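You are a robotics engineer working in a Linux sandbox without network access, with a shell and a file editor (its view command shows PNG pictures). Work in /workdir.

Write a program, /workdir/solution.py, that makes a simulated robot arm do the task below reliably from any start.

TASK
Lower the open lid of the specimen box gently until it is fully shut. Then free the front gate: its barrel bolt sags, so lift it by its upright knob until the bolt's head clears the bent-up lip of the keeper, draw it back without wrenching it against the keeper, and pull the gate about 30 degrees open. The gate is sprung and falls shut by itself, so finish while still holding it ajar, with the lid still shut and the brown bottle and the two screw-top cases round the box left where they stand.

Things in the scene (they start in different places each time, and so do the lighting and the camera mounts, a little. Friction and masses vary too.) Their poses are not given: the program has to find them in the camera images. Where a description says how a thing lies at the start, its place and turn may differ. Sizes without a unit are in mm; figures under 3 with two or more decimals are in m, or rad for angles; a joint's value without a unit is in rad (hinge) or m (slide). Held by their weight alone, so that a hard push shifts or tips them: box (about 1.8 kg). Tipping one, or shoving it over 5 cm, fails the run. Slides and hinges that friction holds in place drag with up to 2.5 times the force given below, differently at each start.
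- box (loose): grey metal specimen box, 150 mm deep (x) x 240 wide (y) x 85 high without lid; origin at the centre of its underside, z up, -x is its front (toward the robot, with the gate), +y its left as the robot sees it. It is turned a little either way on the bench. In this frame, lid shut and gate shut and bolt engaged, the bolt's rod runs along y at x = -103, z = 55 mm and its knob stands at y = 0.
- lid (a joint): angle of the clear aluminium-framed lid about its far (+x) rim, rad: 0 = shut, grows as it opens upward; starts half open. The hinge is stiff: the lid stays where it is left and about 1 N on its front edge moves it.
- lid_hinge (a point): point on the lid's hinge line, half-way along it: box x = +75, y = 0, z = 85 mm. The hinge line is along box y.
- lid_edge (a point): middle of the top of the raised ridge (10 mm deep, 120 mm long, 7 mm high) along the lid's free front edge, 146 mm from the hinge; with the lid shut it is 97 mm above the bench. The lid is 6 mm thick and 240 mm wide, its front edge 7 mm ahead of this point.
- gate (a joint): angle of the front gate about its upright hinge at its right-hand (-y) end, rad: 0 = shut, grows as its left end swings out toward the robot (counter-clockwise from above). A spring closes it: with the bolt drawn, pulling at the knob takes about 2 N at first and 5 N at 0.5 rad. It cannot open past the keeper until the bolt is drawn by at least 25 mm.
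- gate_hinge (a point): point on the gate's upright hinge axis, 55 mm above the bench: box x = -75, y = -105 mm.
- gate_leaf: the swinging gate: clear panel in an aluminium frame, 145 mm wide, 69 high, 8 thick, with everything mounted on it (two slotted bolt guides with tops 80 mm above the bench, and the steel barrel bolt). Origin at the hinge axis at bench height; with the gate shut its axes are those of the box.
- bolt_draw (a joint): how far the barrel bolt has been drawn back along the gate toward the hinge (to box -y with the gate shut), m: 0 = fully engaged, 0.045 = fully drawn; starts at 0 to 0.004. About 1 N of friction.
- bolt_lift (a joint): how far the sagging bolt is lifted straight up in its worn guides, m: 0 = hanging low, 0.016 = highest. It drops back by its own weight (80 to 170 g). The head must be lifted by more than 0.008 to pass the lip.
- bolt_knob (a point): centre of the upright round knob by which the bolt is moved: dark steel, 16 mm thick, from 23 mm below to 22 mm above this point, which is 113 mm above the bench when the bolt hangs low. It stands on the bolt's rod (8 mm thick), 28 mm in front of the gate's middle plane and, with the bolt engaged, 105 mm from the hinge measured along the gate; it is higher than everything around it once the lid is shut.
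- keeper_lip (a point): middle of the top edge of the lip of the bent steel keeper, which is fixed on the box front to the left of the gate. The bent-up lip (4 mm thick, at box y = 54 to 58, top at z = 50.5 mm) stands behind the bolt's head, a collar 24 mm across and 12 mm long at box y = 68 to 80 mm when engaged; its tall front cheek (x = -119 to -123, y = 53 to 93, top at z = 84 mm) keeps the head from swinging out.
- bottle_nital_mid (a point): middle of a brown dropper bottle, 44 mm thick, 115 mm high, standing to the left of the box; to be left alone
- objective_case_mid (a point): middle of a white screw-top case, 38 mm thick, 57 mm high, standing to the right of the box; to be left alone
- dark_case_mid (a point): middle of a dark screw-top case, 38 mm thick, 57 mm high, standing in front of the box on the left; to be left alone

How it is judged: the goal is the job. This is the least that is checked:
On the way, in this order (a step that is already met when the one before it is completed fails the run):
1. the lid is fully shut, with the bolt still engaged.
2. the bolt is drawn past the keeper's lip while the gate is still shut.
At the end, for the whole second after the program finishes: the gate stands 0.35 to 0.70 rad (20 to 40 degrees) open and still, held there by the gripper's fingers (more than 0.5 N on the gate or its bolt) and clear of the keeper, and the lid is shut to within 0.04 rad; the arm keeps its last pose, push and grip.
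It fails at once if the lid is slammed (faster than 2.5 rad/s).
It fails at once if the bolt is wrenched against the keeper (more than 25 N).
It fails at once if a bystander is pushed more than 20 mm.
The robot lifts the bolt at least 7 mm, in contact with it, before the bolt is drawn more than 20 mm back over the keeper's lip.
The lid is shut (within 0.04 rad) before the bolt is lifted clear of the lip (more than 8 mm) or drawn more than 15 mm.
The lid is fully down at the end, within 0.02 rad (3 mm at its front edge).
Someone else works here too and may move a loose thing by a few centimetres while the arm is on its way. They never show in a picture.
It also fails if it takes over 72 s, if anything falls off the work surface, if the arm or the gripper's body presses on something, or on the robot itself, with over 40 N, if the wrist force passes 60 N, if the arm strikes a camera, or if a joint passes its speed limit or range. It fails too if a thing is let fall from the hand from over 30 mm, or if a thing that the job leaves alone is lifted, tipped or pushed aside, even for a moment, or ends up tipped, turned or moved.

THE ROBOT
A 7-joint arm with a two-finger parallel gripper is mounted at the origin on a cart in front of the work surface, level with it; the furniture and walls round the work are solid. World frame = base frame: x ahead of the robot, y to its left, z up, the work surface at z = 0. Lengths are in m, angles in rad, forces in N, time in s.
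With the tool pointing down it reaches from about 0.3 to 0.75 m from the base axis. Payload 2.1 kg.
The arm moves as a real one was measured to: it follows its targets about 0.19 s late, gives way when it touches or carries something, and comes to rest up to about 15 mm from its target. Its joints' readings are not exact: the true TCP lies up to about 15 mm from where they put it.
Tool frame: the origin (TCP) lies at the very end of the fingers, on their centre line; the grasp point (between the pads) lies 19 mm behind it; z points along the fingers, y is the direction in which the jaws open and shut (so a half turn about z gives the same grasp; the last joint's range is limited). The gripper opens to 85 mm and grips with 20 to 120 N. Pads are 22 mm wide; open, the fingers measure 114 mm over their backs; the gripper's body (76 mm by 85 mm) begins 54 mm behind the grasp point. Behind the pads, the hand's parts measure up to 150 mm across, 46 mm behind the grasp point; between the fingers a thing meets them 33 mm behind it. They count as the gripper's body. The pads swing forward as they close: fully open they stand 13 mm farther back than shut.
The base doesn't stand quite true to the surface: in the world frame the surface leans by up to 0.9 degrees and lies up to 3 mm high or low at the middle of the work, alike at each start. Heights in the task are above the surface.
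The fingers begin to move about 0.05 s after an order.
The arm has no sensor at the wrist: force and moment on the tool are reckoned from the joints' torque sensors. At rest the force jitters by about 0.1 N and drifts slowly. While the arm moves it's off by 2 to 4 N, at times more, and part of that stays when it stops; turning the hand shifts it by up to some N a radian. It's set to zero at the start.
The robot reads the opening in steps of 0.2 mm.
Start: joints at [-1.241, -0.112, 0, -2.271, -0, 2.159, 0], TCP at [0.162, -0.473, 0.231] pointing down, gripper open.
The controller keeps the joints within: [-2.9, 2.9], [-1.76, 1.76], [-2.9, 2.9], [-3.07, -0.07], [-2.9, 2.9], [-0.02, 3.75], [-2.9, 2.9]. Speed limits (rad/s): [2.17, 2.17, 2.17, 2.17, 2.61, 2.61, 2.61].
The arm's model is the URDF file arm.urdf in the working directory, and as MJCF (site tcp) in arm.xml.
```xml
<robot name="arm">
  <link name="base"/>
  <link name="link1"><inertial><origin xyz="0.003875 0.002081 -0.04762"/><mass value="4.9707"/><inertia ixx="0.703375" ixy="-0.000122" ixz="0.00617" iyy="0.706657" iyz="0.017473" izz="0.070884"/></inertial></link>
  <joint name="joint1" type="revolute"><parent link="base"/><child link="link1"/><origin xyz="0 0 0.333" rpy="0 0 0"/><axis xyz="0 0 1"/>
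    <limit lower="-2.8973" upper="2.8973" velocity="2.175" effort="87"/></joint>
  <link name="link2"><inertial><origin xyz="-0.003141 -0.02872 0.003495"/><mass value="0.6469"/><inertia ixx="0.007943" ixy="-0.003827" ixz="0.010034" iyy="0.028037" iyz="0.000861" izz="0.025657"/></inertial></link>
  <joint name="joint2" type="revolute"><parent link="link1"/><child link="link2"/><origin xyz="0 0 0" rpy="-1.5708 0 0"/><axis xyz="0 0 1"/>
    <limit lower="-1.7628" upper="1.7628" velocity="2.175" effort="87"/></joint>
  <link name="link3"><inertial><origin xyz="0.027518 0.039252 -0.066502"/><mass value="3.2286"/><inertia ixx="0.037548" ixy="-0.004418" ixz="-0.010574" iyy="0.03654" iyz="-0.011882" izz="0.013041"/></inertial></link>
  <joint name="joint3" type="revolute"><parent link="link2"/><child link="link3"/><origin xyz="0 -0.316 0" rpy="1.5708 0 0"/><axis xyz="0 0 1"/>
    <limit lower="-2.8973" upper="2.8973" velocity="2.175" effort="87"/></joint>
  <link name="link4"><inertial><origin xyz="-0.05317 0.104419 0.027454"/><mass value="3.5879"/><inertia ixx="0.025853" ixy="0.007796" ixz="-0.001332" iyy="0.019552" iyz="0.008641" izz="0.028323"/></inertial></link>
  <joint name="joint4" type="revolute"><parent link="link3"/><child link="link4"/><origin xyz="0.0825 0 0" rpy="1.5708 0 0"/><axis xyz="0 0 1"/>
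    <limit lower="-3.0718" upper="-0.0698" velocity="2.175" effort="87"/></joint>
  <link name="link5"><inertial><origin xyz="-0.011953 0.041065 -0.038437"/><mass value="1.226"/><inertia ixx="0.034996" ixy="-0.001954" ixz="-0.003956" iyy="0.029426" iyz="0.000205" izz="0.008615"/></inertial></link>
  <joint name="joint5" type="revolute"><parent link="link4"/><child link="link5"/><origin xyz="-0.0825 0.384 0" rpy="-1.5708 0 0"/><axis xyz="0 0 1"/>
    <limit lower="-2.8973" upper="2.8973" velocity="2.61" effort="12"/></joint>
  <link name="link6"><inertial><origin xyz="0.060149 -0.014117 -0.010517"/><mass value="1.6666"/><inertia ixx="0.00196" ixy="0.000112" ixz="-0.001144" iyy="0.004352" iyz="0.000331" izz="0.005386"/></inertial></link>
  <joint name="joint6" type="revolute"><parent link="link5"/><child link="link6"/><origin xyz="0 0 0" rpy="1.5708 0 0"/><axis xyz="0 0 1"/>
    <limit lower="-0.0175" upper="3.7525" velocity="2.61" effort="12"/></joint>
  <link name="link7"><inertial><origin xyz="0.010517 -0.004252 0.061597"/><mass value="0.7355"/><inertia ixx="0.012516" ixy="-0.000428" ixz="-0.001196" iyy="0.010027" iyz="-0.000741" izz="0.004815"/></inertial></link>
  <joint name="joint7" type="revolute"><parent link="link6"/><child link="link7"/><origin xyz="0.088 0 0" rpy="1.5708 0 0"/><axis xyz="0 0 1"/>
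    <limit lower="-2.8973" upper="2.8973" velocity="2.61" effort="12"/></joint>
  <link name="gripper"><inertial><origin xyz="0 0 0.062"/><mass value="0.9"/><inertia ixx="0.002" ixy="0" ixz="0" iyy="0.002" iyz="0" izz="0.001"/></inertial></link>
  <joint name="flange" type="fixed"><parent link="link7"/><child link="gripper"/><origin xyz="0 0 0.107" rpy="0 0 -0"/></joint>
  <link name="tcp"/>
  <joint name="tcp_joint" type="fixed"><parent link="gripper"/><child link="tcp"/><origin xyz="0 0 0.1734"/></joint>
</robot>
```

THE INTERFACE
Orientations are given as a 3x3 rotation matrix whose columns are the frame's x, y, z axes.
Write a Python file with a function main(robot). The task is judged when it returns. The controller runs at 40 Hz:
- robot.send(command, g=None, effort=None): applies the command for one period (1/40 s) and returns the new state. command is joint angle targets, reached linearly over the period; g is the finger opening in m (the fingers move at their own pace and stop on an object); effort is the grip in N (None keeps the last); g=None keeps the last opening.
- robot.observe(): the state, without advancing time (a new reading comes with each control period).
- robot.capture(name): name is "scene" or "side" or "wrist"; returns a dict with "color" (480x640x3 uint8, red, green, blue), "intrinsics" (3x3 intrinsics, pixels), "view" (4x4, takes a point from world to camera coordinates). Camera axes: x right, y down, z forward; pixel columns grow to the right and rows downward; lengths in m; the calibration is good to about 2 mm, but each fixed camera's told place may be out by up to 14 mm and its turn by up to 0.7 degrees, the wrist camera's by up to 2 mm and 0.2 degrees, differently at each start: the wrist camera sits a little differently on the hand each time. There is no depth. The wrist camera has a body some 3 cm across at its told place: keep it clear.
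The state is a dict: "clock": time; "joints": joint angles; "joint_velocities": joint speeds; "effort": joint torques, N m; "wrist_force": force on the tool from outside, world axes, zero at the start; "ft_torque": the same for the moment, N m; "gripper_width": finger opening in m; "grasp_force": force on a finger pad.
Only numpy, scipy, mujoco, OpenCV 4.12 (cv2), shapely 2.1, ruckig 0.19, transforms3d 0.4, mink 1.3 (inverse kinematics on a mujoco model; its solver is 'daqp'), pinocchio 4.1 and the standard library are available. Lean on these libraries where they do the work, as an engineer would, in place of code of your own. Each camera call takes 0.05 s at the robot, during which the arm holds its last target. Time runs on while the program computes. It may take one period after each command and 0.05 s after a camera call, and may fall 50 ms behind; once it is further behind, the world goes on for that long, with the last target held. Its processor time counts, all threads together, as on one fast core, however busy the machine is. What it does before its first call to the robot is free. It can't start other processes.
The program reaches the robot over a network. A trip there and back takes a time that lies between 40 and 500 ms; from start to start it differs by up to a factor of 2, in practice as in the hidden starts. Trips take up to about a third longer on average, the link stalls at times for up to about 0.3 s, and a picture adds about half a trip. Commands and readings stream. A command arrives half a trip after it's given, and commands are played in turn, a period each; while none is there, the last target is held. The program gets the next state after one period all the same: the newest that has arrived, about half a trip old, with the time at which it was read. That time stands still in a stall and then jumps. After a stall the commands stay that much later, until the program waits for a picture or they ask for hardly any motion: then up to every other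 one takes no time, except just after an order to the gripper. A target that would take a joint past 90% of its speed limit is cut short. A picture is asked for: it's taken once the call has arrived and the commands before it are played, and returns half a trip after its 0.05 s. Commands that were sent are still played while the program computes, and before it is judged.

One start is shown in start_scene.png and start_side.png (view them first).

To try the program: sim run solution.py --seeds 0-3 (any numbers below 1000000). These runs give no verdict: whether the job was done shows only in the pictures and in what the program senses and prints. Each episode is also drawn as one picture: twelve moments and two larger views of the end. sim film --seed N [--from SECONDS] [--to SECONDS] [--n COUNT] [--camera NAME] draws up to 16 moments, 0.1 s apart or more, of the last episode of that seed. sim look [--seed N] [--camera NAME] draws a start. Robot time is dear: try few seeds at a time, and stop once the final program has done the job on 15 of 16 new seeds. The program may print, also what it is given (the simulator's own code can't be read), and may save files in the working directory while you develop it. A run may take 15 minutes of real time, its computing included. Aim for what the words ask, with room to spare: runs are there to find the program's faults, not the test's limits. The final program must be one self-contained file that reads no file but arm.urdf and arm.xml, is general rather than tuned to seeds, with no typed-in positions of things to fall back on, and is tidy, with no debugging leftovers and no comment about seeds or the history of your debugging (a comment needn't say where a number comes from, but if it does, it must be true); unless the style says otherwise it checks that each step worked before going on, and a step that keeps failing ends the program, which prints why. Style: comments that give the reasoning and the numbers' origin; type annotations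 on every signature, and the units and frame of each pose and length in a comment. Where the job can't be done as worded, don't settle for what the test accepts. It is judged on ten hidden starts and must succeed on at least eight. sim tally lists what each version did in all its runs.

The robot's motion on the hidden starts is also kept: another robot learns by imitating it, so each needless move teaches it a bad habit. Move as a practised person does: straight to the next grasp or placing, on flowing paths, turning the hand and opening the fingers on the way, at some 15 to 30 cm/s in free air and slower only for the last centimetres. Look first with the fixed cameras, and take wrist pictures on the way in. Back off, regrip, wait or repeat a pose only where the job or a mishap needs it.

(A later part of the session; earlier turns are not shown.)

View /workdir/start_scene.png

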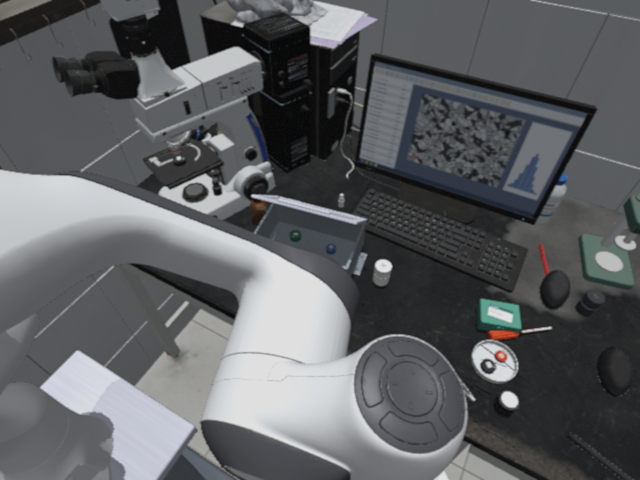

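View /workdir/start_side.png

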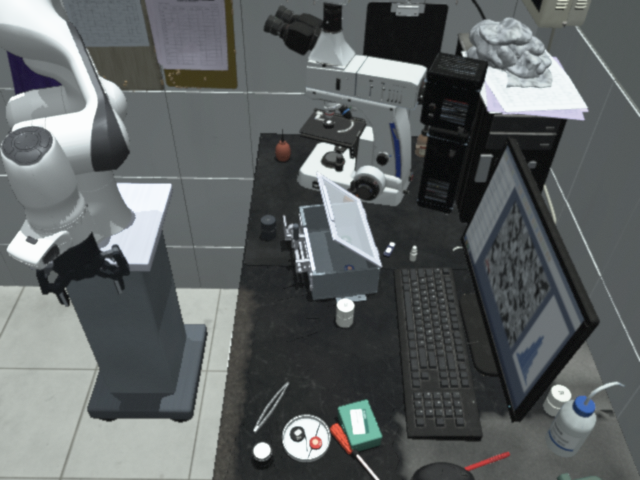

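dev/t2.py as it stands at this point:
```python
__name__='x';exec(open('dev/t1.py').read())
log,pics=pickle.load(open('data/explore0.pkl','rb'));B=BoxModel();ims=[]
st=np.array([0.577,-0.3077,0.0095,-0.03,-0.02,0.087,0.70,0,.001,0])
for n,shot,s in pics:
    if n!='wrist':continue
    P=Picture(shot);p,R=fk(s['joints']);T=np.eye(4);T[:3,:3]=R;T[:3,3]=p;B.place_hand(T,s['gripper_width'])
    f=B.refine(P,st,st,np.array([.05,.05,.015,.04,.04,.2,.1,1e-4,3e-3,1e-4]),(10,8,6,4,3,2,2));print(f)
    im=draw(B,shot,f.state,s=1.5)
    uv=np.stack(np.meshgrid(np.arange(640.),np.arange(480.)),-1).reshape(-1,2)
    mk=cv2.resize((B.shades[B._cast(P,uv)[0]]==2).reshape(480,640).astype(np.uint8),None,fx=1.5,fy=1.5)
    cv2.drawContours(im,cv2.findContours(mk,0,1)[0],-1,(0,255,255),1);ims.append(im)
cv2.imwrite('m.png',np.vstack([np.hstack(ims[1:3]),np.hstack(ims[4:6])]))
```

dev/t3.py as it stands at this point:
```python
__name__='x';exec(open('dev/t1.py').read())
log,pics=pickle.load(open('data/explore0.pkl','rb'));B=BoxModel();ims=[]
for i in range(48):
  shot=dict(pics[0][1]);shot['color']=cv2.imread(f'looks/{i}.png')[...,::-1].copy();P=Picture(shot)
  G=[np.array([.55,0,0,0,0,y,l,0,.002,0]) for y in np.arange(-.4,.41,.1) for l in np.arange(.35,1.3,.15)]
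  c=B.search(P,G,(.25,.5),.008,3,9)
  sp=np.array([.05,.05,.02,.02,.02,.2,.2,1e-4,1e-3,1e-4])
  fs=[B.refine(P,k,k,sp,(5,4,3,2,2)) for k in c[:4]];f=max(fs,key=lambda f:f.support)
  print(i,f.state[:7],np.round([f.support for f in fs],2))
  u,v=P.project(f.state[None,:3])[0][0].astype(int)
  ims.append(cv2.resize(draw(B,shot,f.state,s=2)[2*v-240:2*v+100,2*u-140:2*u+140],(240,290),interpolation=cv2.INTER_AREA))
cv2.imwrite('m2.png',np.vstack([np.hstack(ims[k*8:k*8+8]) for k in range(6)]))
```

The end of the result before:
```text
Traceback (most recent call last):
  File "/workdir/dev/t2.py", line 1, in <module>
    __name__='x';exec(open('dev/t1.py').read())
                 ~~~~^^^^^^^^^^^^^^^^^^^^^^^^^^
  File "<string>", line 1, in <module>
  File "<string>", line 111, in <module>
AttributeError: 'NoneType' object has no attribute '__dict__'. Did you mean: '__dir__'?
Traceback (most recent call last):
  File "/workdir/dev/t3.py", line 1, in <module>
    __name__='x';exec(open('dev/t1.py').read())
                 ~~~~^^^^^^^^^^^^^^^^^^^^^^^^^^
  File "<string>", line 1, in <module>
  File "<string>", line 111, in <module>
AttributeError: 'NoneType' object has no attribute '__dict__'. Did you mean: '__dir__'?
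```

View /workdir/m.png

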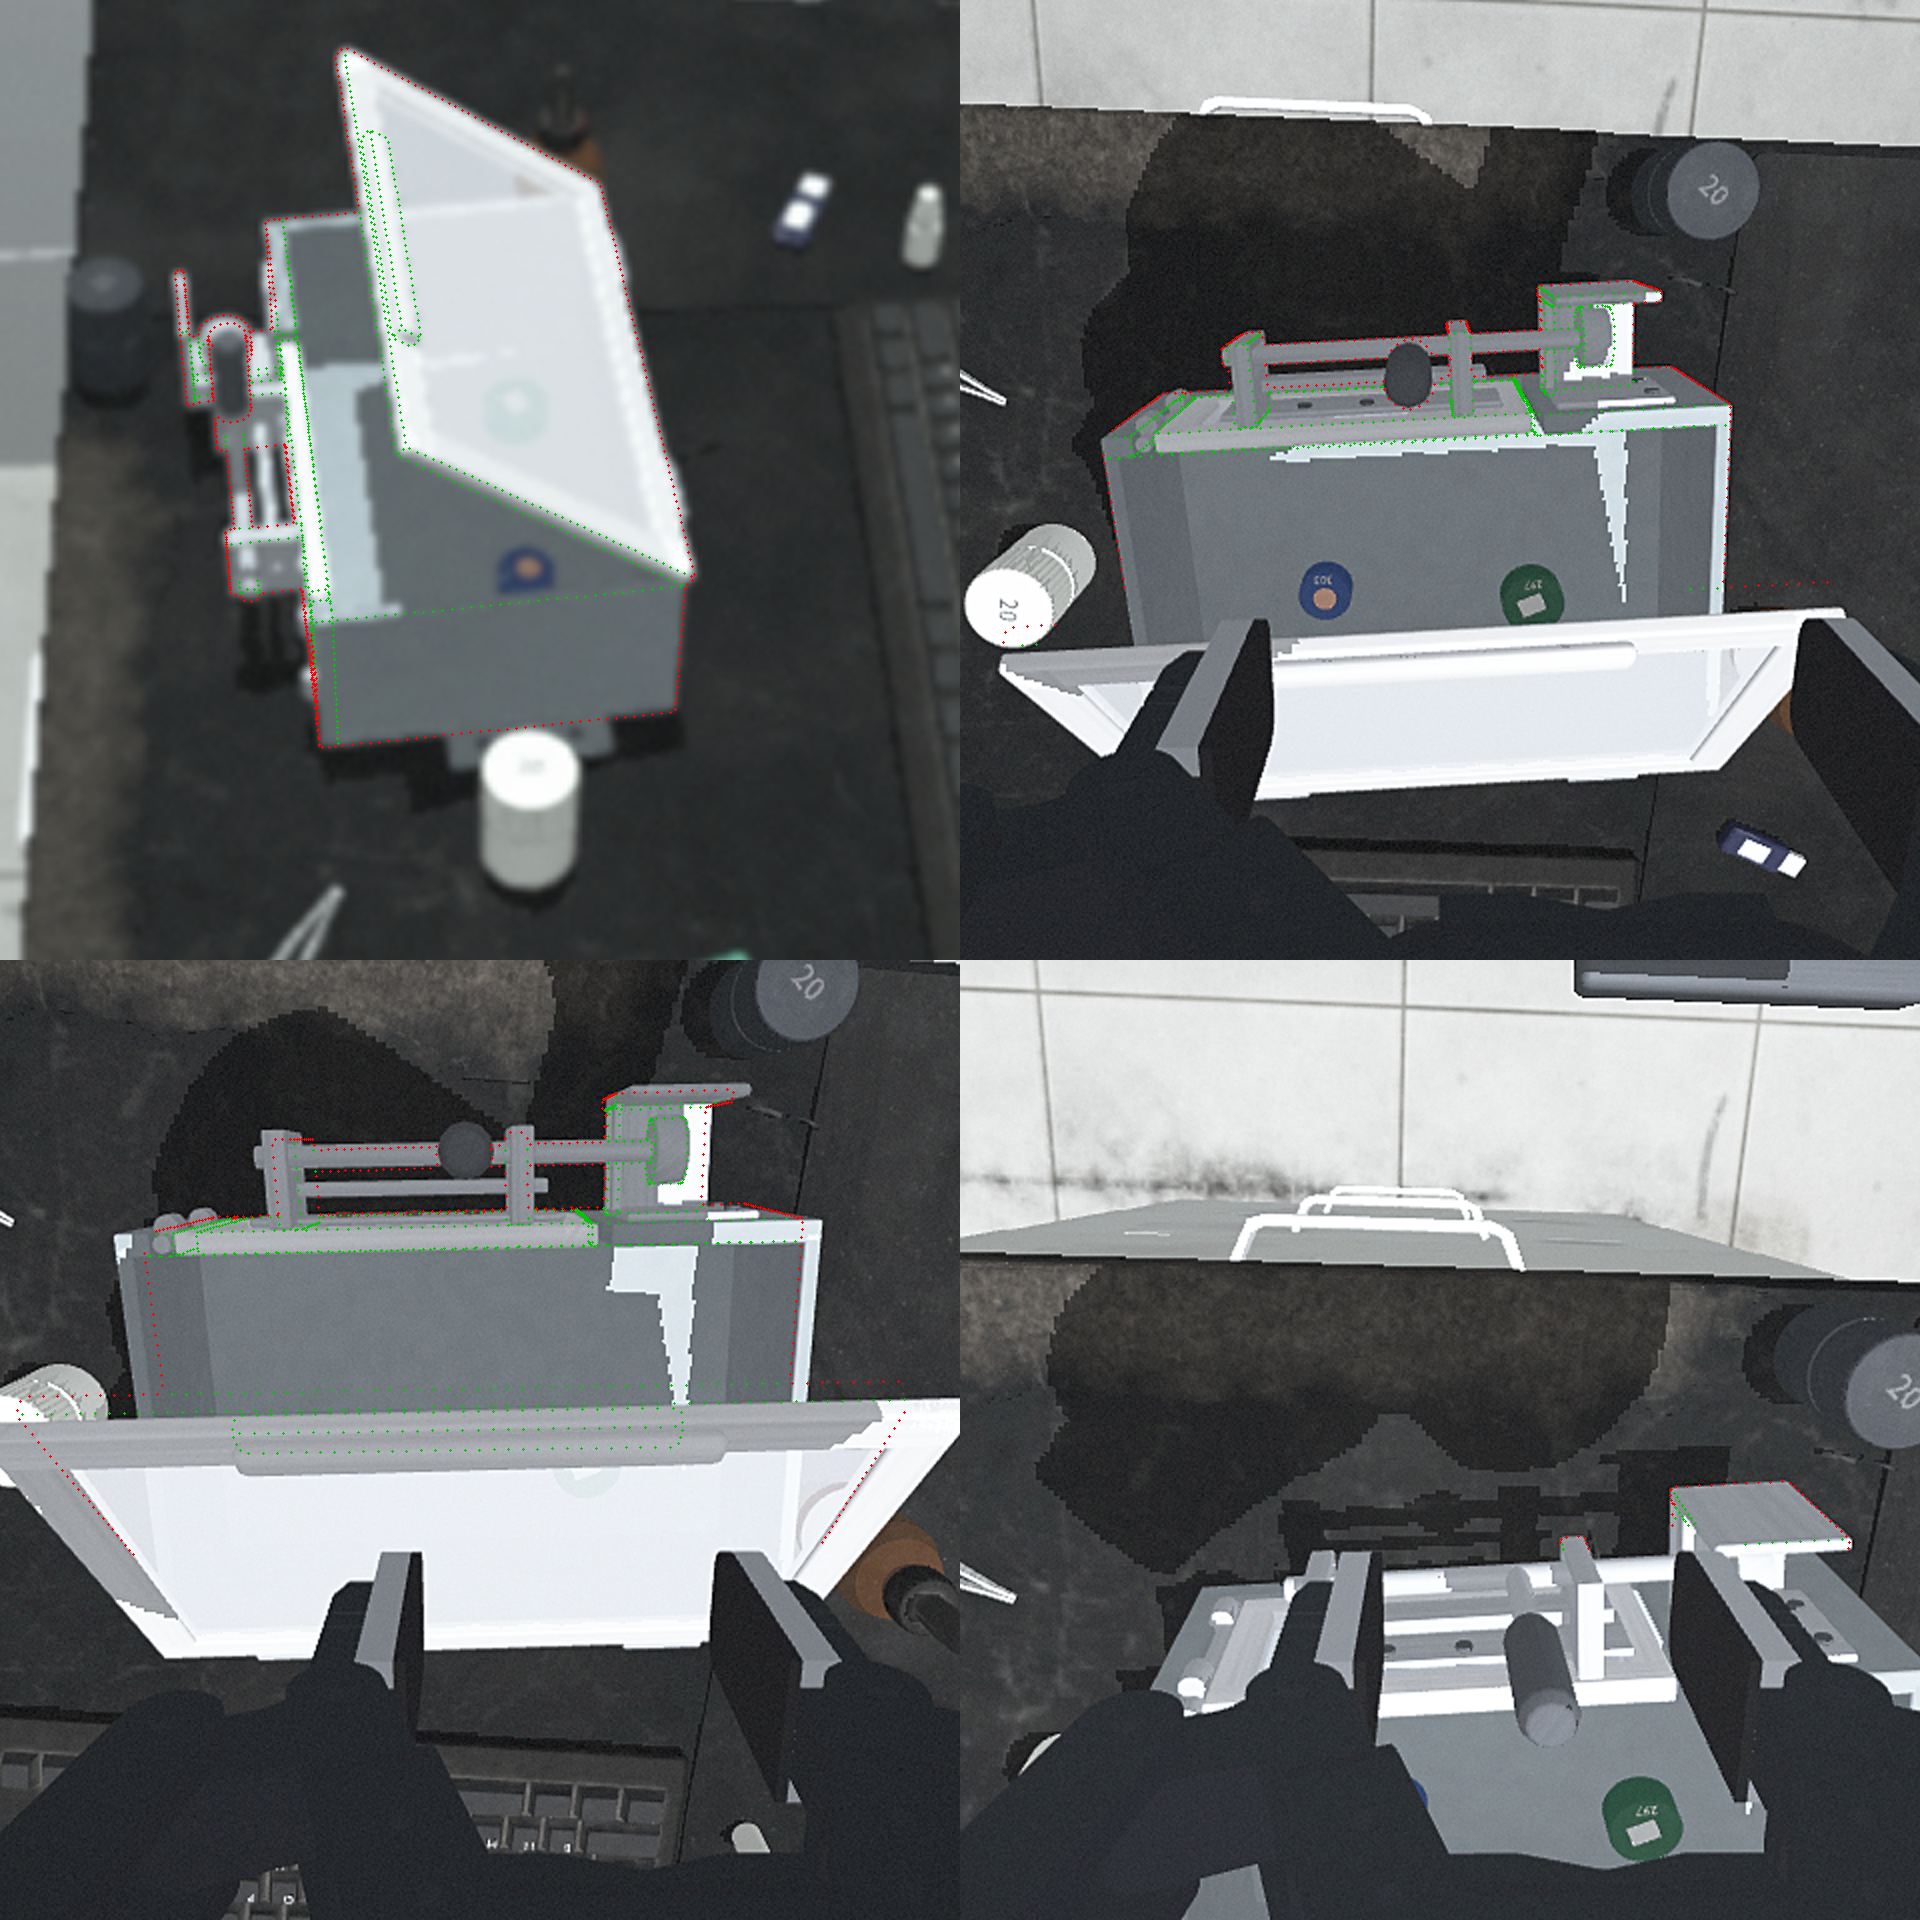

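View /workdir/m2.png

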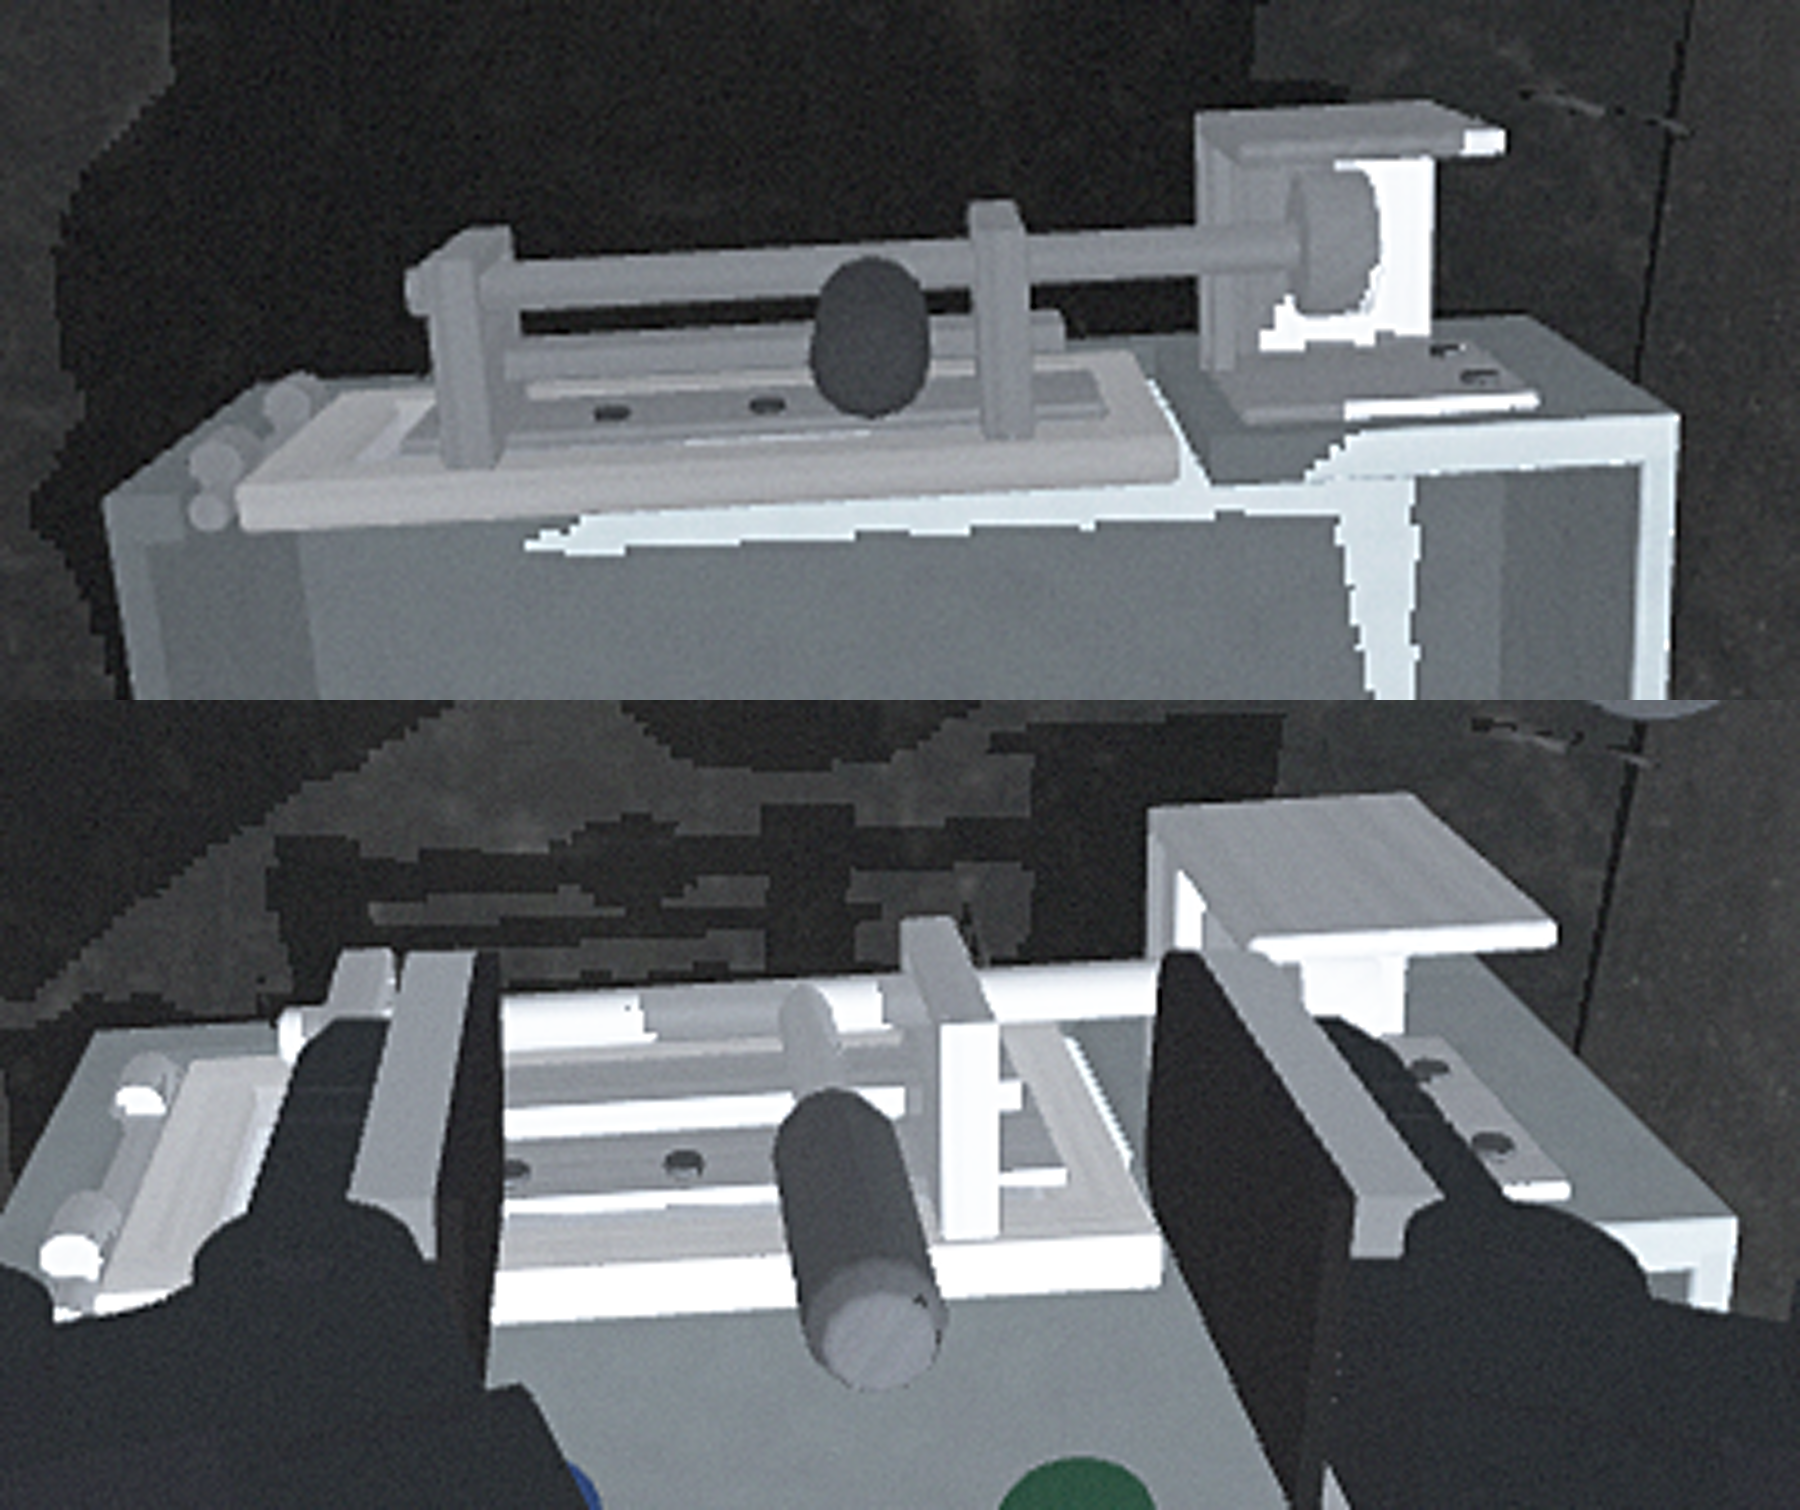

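```bash
cd /workdir; export OMP_NUM_THREADS=1 OPENBLAS_NUM_THREADS=1
sed -i '/__future__/d' dev/head.py; echo "Span=tuple[float,float]" >> dev/head.py; python dev/t2.py; python dev/t3.py
```

View /workdir/m.png

View /workdir/m2.png

```text
Fit(state=array([ 0.577 , -0.3081,  0.0097, -0.0303, -0.0226,  0.0868,  0.7068, -0.    ,  0.0009, -0.    ]), support=0.8678756476683938)
Fit(state=array([ 0.577 , -0.308 ,  0.0094, -0.029 , -0.021 ,  0.0872,  0.7061, -0.    ,  0.0008, -0.    ]), support=0.8786127167630058)
Fit(state=array([ 0.577 , -0.3074,  0.0092, -0.0348, -0.0176,  0.0857,  0.7012, -0.    ,  0.0009, -0.    ]), support=0.83124252717292)
Fit(state=array([ 0.5789, -0.3033,  0.0068, -0.0295, -0.0159,  0.0946,  0.7   , -0.    ,  0.0016,  0.    ]), support=0.8192771084337349)
Fit(state=array([ 0.5776, -0.3039,  0.0077, -0.031 , -0.0184,  0.0931,  0.7   , -0.    ,  0.0019,  0.    ]), support=0.8773584905660378)
Fit(state=array([ 0.57  , -0.3027,  0.0235,  0.0026, -0.0363,  0.0898,  0.7   ,  0.    ,  0.0007, -0.    ]), support=0.7692307692307693)
0 [ 0.5631 -0.2913 -0.0011  0.0061  0.0016  0.0895  0.6924] [0.82 0.8  0.8  0.81]
1 [ 0.6009 -0.1452  0.0081  0.0142  0.0037  0.1239  0.5667] [0.83 0.84 0.72 0.83]
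2 [ 0.5424 -0.2625 -0.0239  0.0007  0.0069 -0.1769  0.6806] [0.87 0.86 0.87 0.73]
3 [ 0.5496 -0.2358 -0.0117 -0.0083  0.0137 -0.0219  0.4847] [0.77 0.77 0.78 0.77]
4 [ 0.5971 -0.2139 -0.0116  0.0079  0.0327 -0.2657  0.6923] [0.86 0.85 0.87 0.7 ]
5 [ 0.558  -0.141  -0.0132 -0.0062  0.0005 -0.0701  0.4586] [0.78 0.79 0.77 0.78]
6 [ 0.5892 -0.2095 -0.0225  0.012   0.0135 -0.0386  0.8393] [0.8  0.8  0.79 0.79]
7 [ 0.5607 -0.1797 -0.0127 -0.0087  0.0144 -0.258   0.566 ] [0.73 0.73 0.72 0.72]
8 [ 0.5883 -0.177   0.0033  0.006  -0.0021 -0.0013  0.7967] [0.79 0.78 0.67 0.78]
9 [ 0.5653 -0.2084 -0.0253 -0.0014  0.0148  0.2665  0.7487] [0.82 0.81 0.81 0.81]
10 [ 0.5772 -0.1656 -0.005  -0.0066  0.0196  0.2252  0.6655] [0.84 0.71 0.8  0.67]
11 [ 0.5606 -0.2554 -0.0214 -0.0119  0.0192 -0.3152  0.516 ] [0.85 0.85 0.84 0.85]
12 [ 0.5353 -0.1688 -0.023  -0.0002  0.0086 -0.2344  0.5748] [0.71 0.71 0.54 0.73]
13 [ 0.5445 -0.1896 -0.017  -0.004   0.0021 -0.2114  0.465 ] [0.74 0.74 0.74 0.74]
14 [ 0.5896 -0.2038  0.003   0.0056  0.0152  0.2358  0.7196] [0.85 0.86 0.66 0.86]
15 [ 0.535  -0.1794 -0.0257 -0.002  -0.0006 -0.3816  0.6532] [0.83 0.83 0.69 0.83]
16 [ 0.5824 -0.1993 -0.001   0.0029  0.0198 -0.2086  0.6874] [0.85 0.82 0.85 0.7 ]
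17 [ 0.614  -0.2213 -0.0162 -0.0149 -0.0006  0.0066  0.5359] [0.77 0.67 0.78 0.77]
18 [ 0.5634 -0.1555 -0.0165  0.0083  0.0139 -0.2237  0.8291] [0.72 0.74 0.72 0.57]
19 [ 0.5269 -0.1968 -0.0032  0.0023  0.0139 -0.332   0.5724] [0.83 0.83 0.82 0.82]
20 [ 0.5771 -0.1878 -0.0242 -0.0075 -0.0026  0.0213  0.5863] [0.81 0.8  0.68 0.73]
21 [ 0.6089 -0.2112 -0.0135  0.0039  0.0124 -0.2622  0.7003] [0.77 0.78 0.78 0.78]
22 [ 0.5926 -0.262  -0.0221 -0.0085  0.0048  0.068   0.6177] [0.81 0.82 0.81 0.66]
23 [ 0.5556 -0.176  -0.0031  0.0042  0.0184 -0.2819  0.6991] [0.73 0.72 0.73 0.55]
24 [ 0.5832 -0.1956 -0.0296 -0.0031 -0.003   0.0829  0.672 ] [0.81 0.79 0.8  0.7 ]
25 [ 0.5762 -0.2899 -0.014  -0.0045 -0.0037 -0.0771  0.4436] [0.82 0.82 0.82 0.82]
26 [ 0.589  -0.245  -0.0431 -0.0105  0.03    0.0395  0.7791] [0.82 0.82 0.82 0.64]
27 [ 0.5668 -0.2162 -0.0099 -0.0001  0.0215 -0.0892  0.8383] [0.81 0.83 0.68 0.78]
28 [ 0.5686 -0.168  -0.0086 -0.0011  0.0189 -0.4121  0.4548] [0.85 0.85 0.84 0.85]
29 [ 0.5576 -0.2057  0.0077  0.0028  0.0173 -0.1993  0.4926] [0.86 0.86 0.85 0.86]
30 [ 0.5618 -0.2449 -0.0096 -0.0041 -0.0022  0.0034  0.7651] [0.86 0.86 0.86 0.74]
31 [ 0.621  -0.317  -0.0118 -0.0056  0.0208 -0.051   0.717 ] [0.81 0.75 0.81 0.75]
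32 [ 0.5123 -0.2441 -0.0034  0.0056 -0.0096 -0.2892  0.7095] [0.8  0.81 0.8  0.54]
33 [ 0.5694 -0.2268 -0.0118  0.0056  0.0203 -0.192   0.6877] [0.88 0.88 0.87 0.74]
34 [ 0.5581 -0.1614 -0.0005  0.0113 -0.0051  0.0701  0.6336] [0.76 0.76 0.76 0.68]
35 [ 0.5595 -0.2221 -0.0105  0.0066  0.0055  0.2361  0.4769] [0.83 0.83 0.83 0.74]
36 [ 0.5455 -0.2403 -0.0099 -0.0044  0.0128 -0.1222  0.7206] [0.81 0.82 0.83 0.82]
37 [ 0.5744 -0.1806 -0.0094 -0.0002  0.0207  0.0977  0.5694] [0.8  0.8  0.69 0.8 ]
38 [ 0.6045 -0.2353  0.0005  0.0095 -0.0002  0.1169  0.821 ] [0.8  0.8  0.72 0.65]
39 [ 0.5692 -0.1529 -0.0021  0.0054  0.0079 -0.0182  0.6802] [0.81 0.83 0.81 0.81]
40 [ 0.5406 -0.1902 -0.0193 -0.011   0.0076 -0.2933  0.709 ] [0.81 0.81 0.8  0.78]
41 [ 0.6147 -0.122   0.0012  0.0028  0.0082  0.2757  0.7963] [0.77 0.77 0.67 0.75]
42 [ 0.5847 -0.2293 -0.0006 -0.0051  0.0187  0.0176  0.4851] [0.73 0.73 0.73 0.74]
43 [ 0.5913 -0.3016 -0.0059  0.0007  0.0091  0.195   0.6782] [0.85 0.76 0.75 0.85]
44 [ 0.5464 -0.2638 -0.0261 -0.0056  0.0052  0.2832  0.5326] [0.87 0.87 0.87 0.87]
45 [ 0.591  -0.2029 -0.0109 -0.0036  0.0012  0.1149  0.6505] [0.83 0.73 0.83 0.66]
46 [ 0.5935 -0.3008 -0.0011  0.0084  0.0257  0.0654  0.8234] [0.83 0.84 0.84 0.84]
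47 [ 0.5524 -0.1915  0.0039  0.0013  0.0193 -0.3787  0.8141] [0.83 0.83 0.82 0.83]
```

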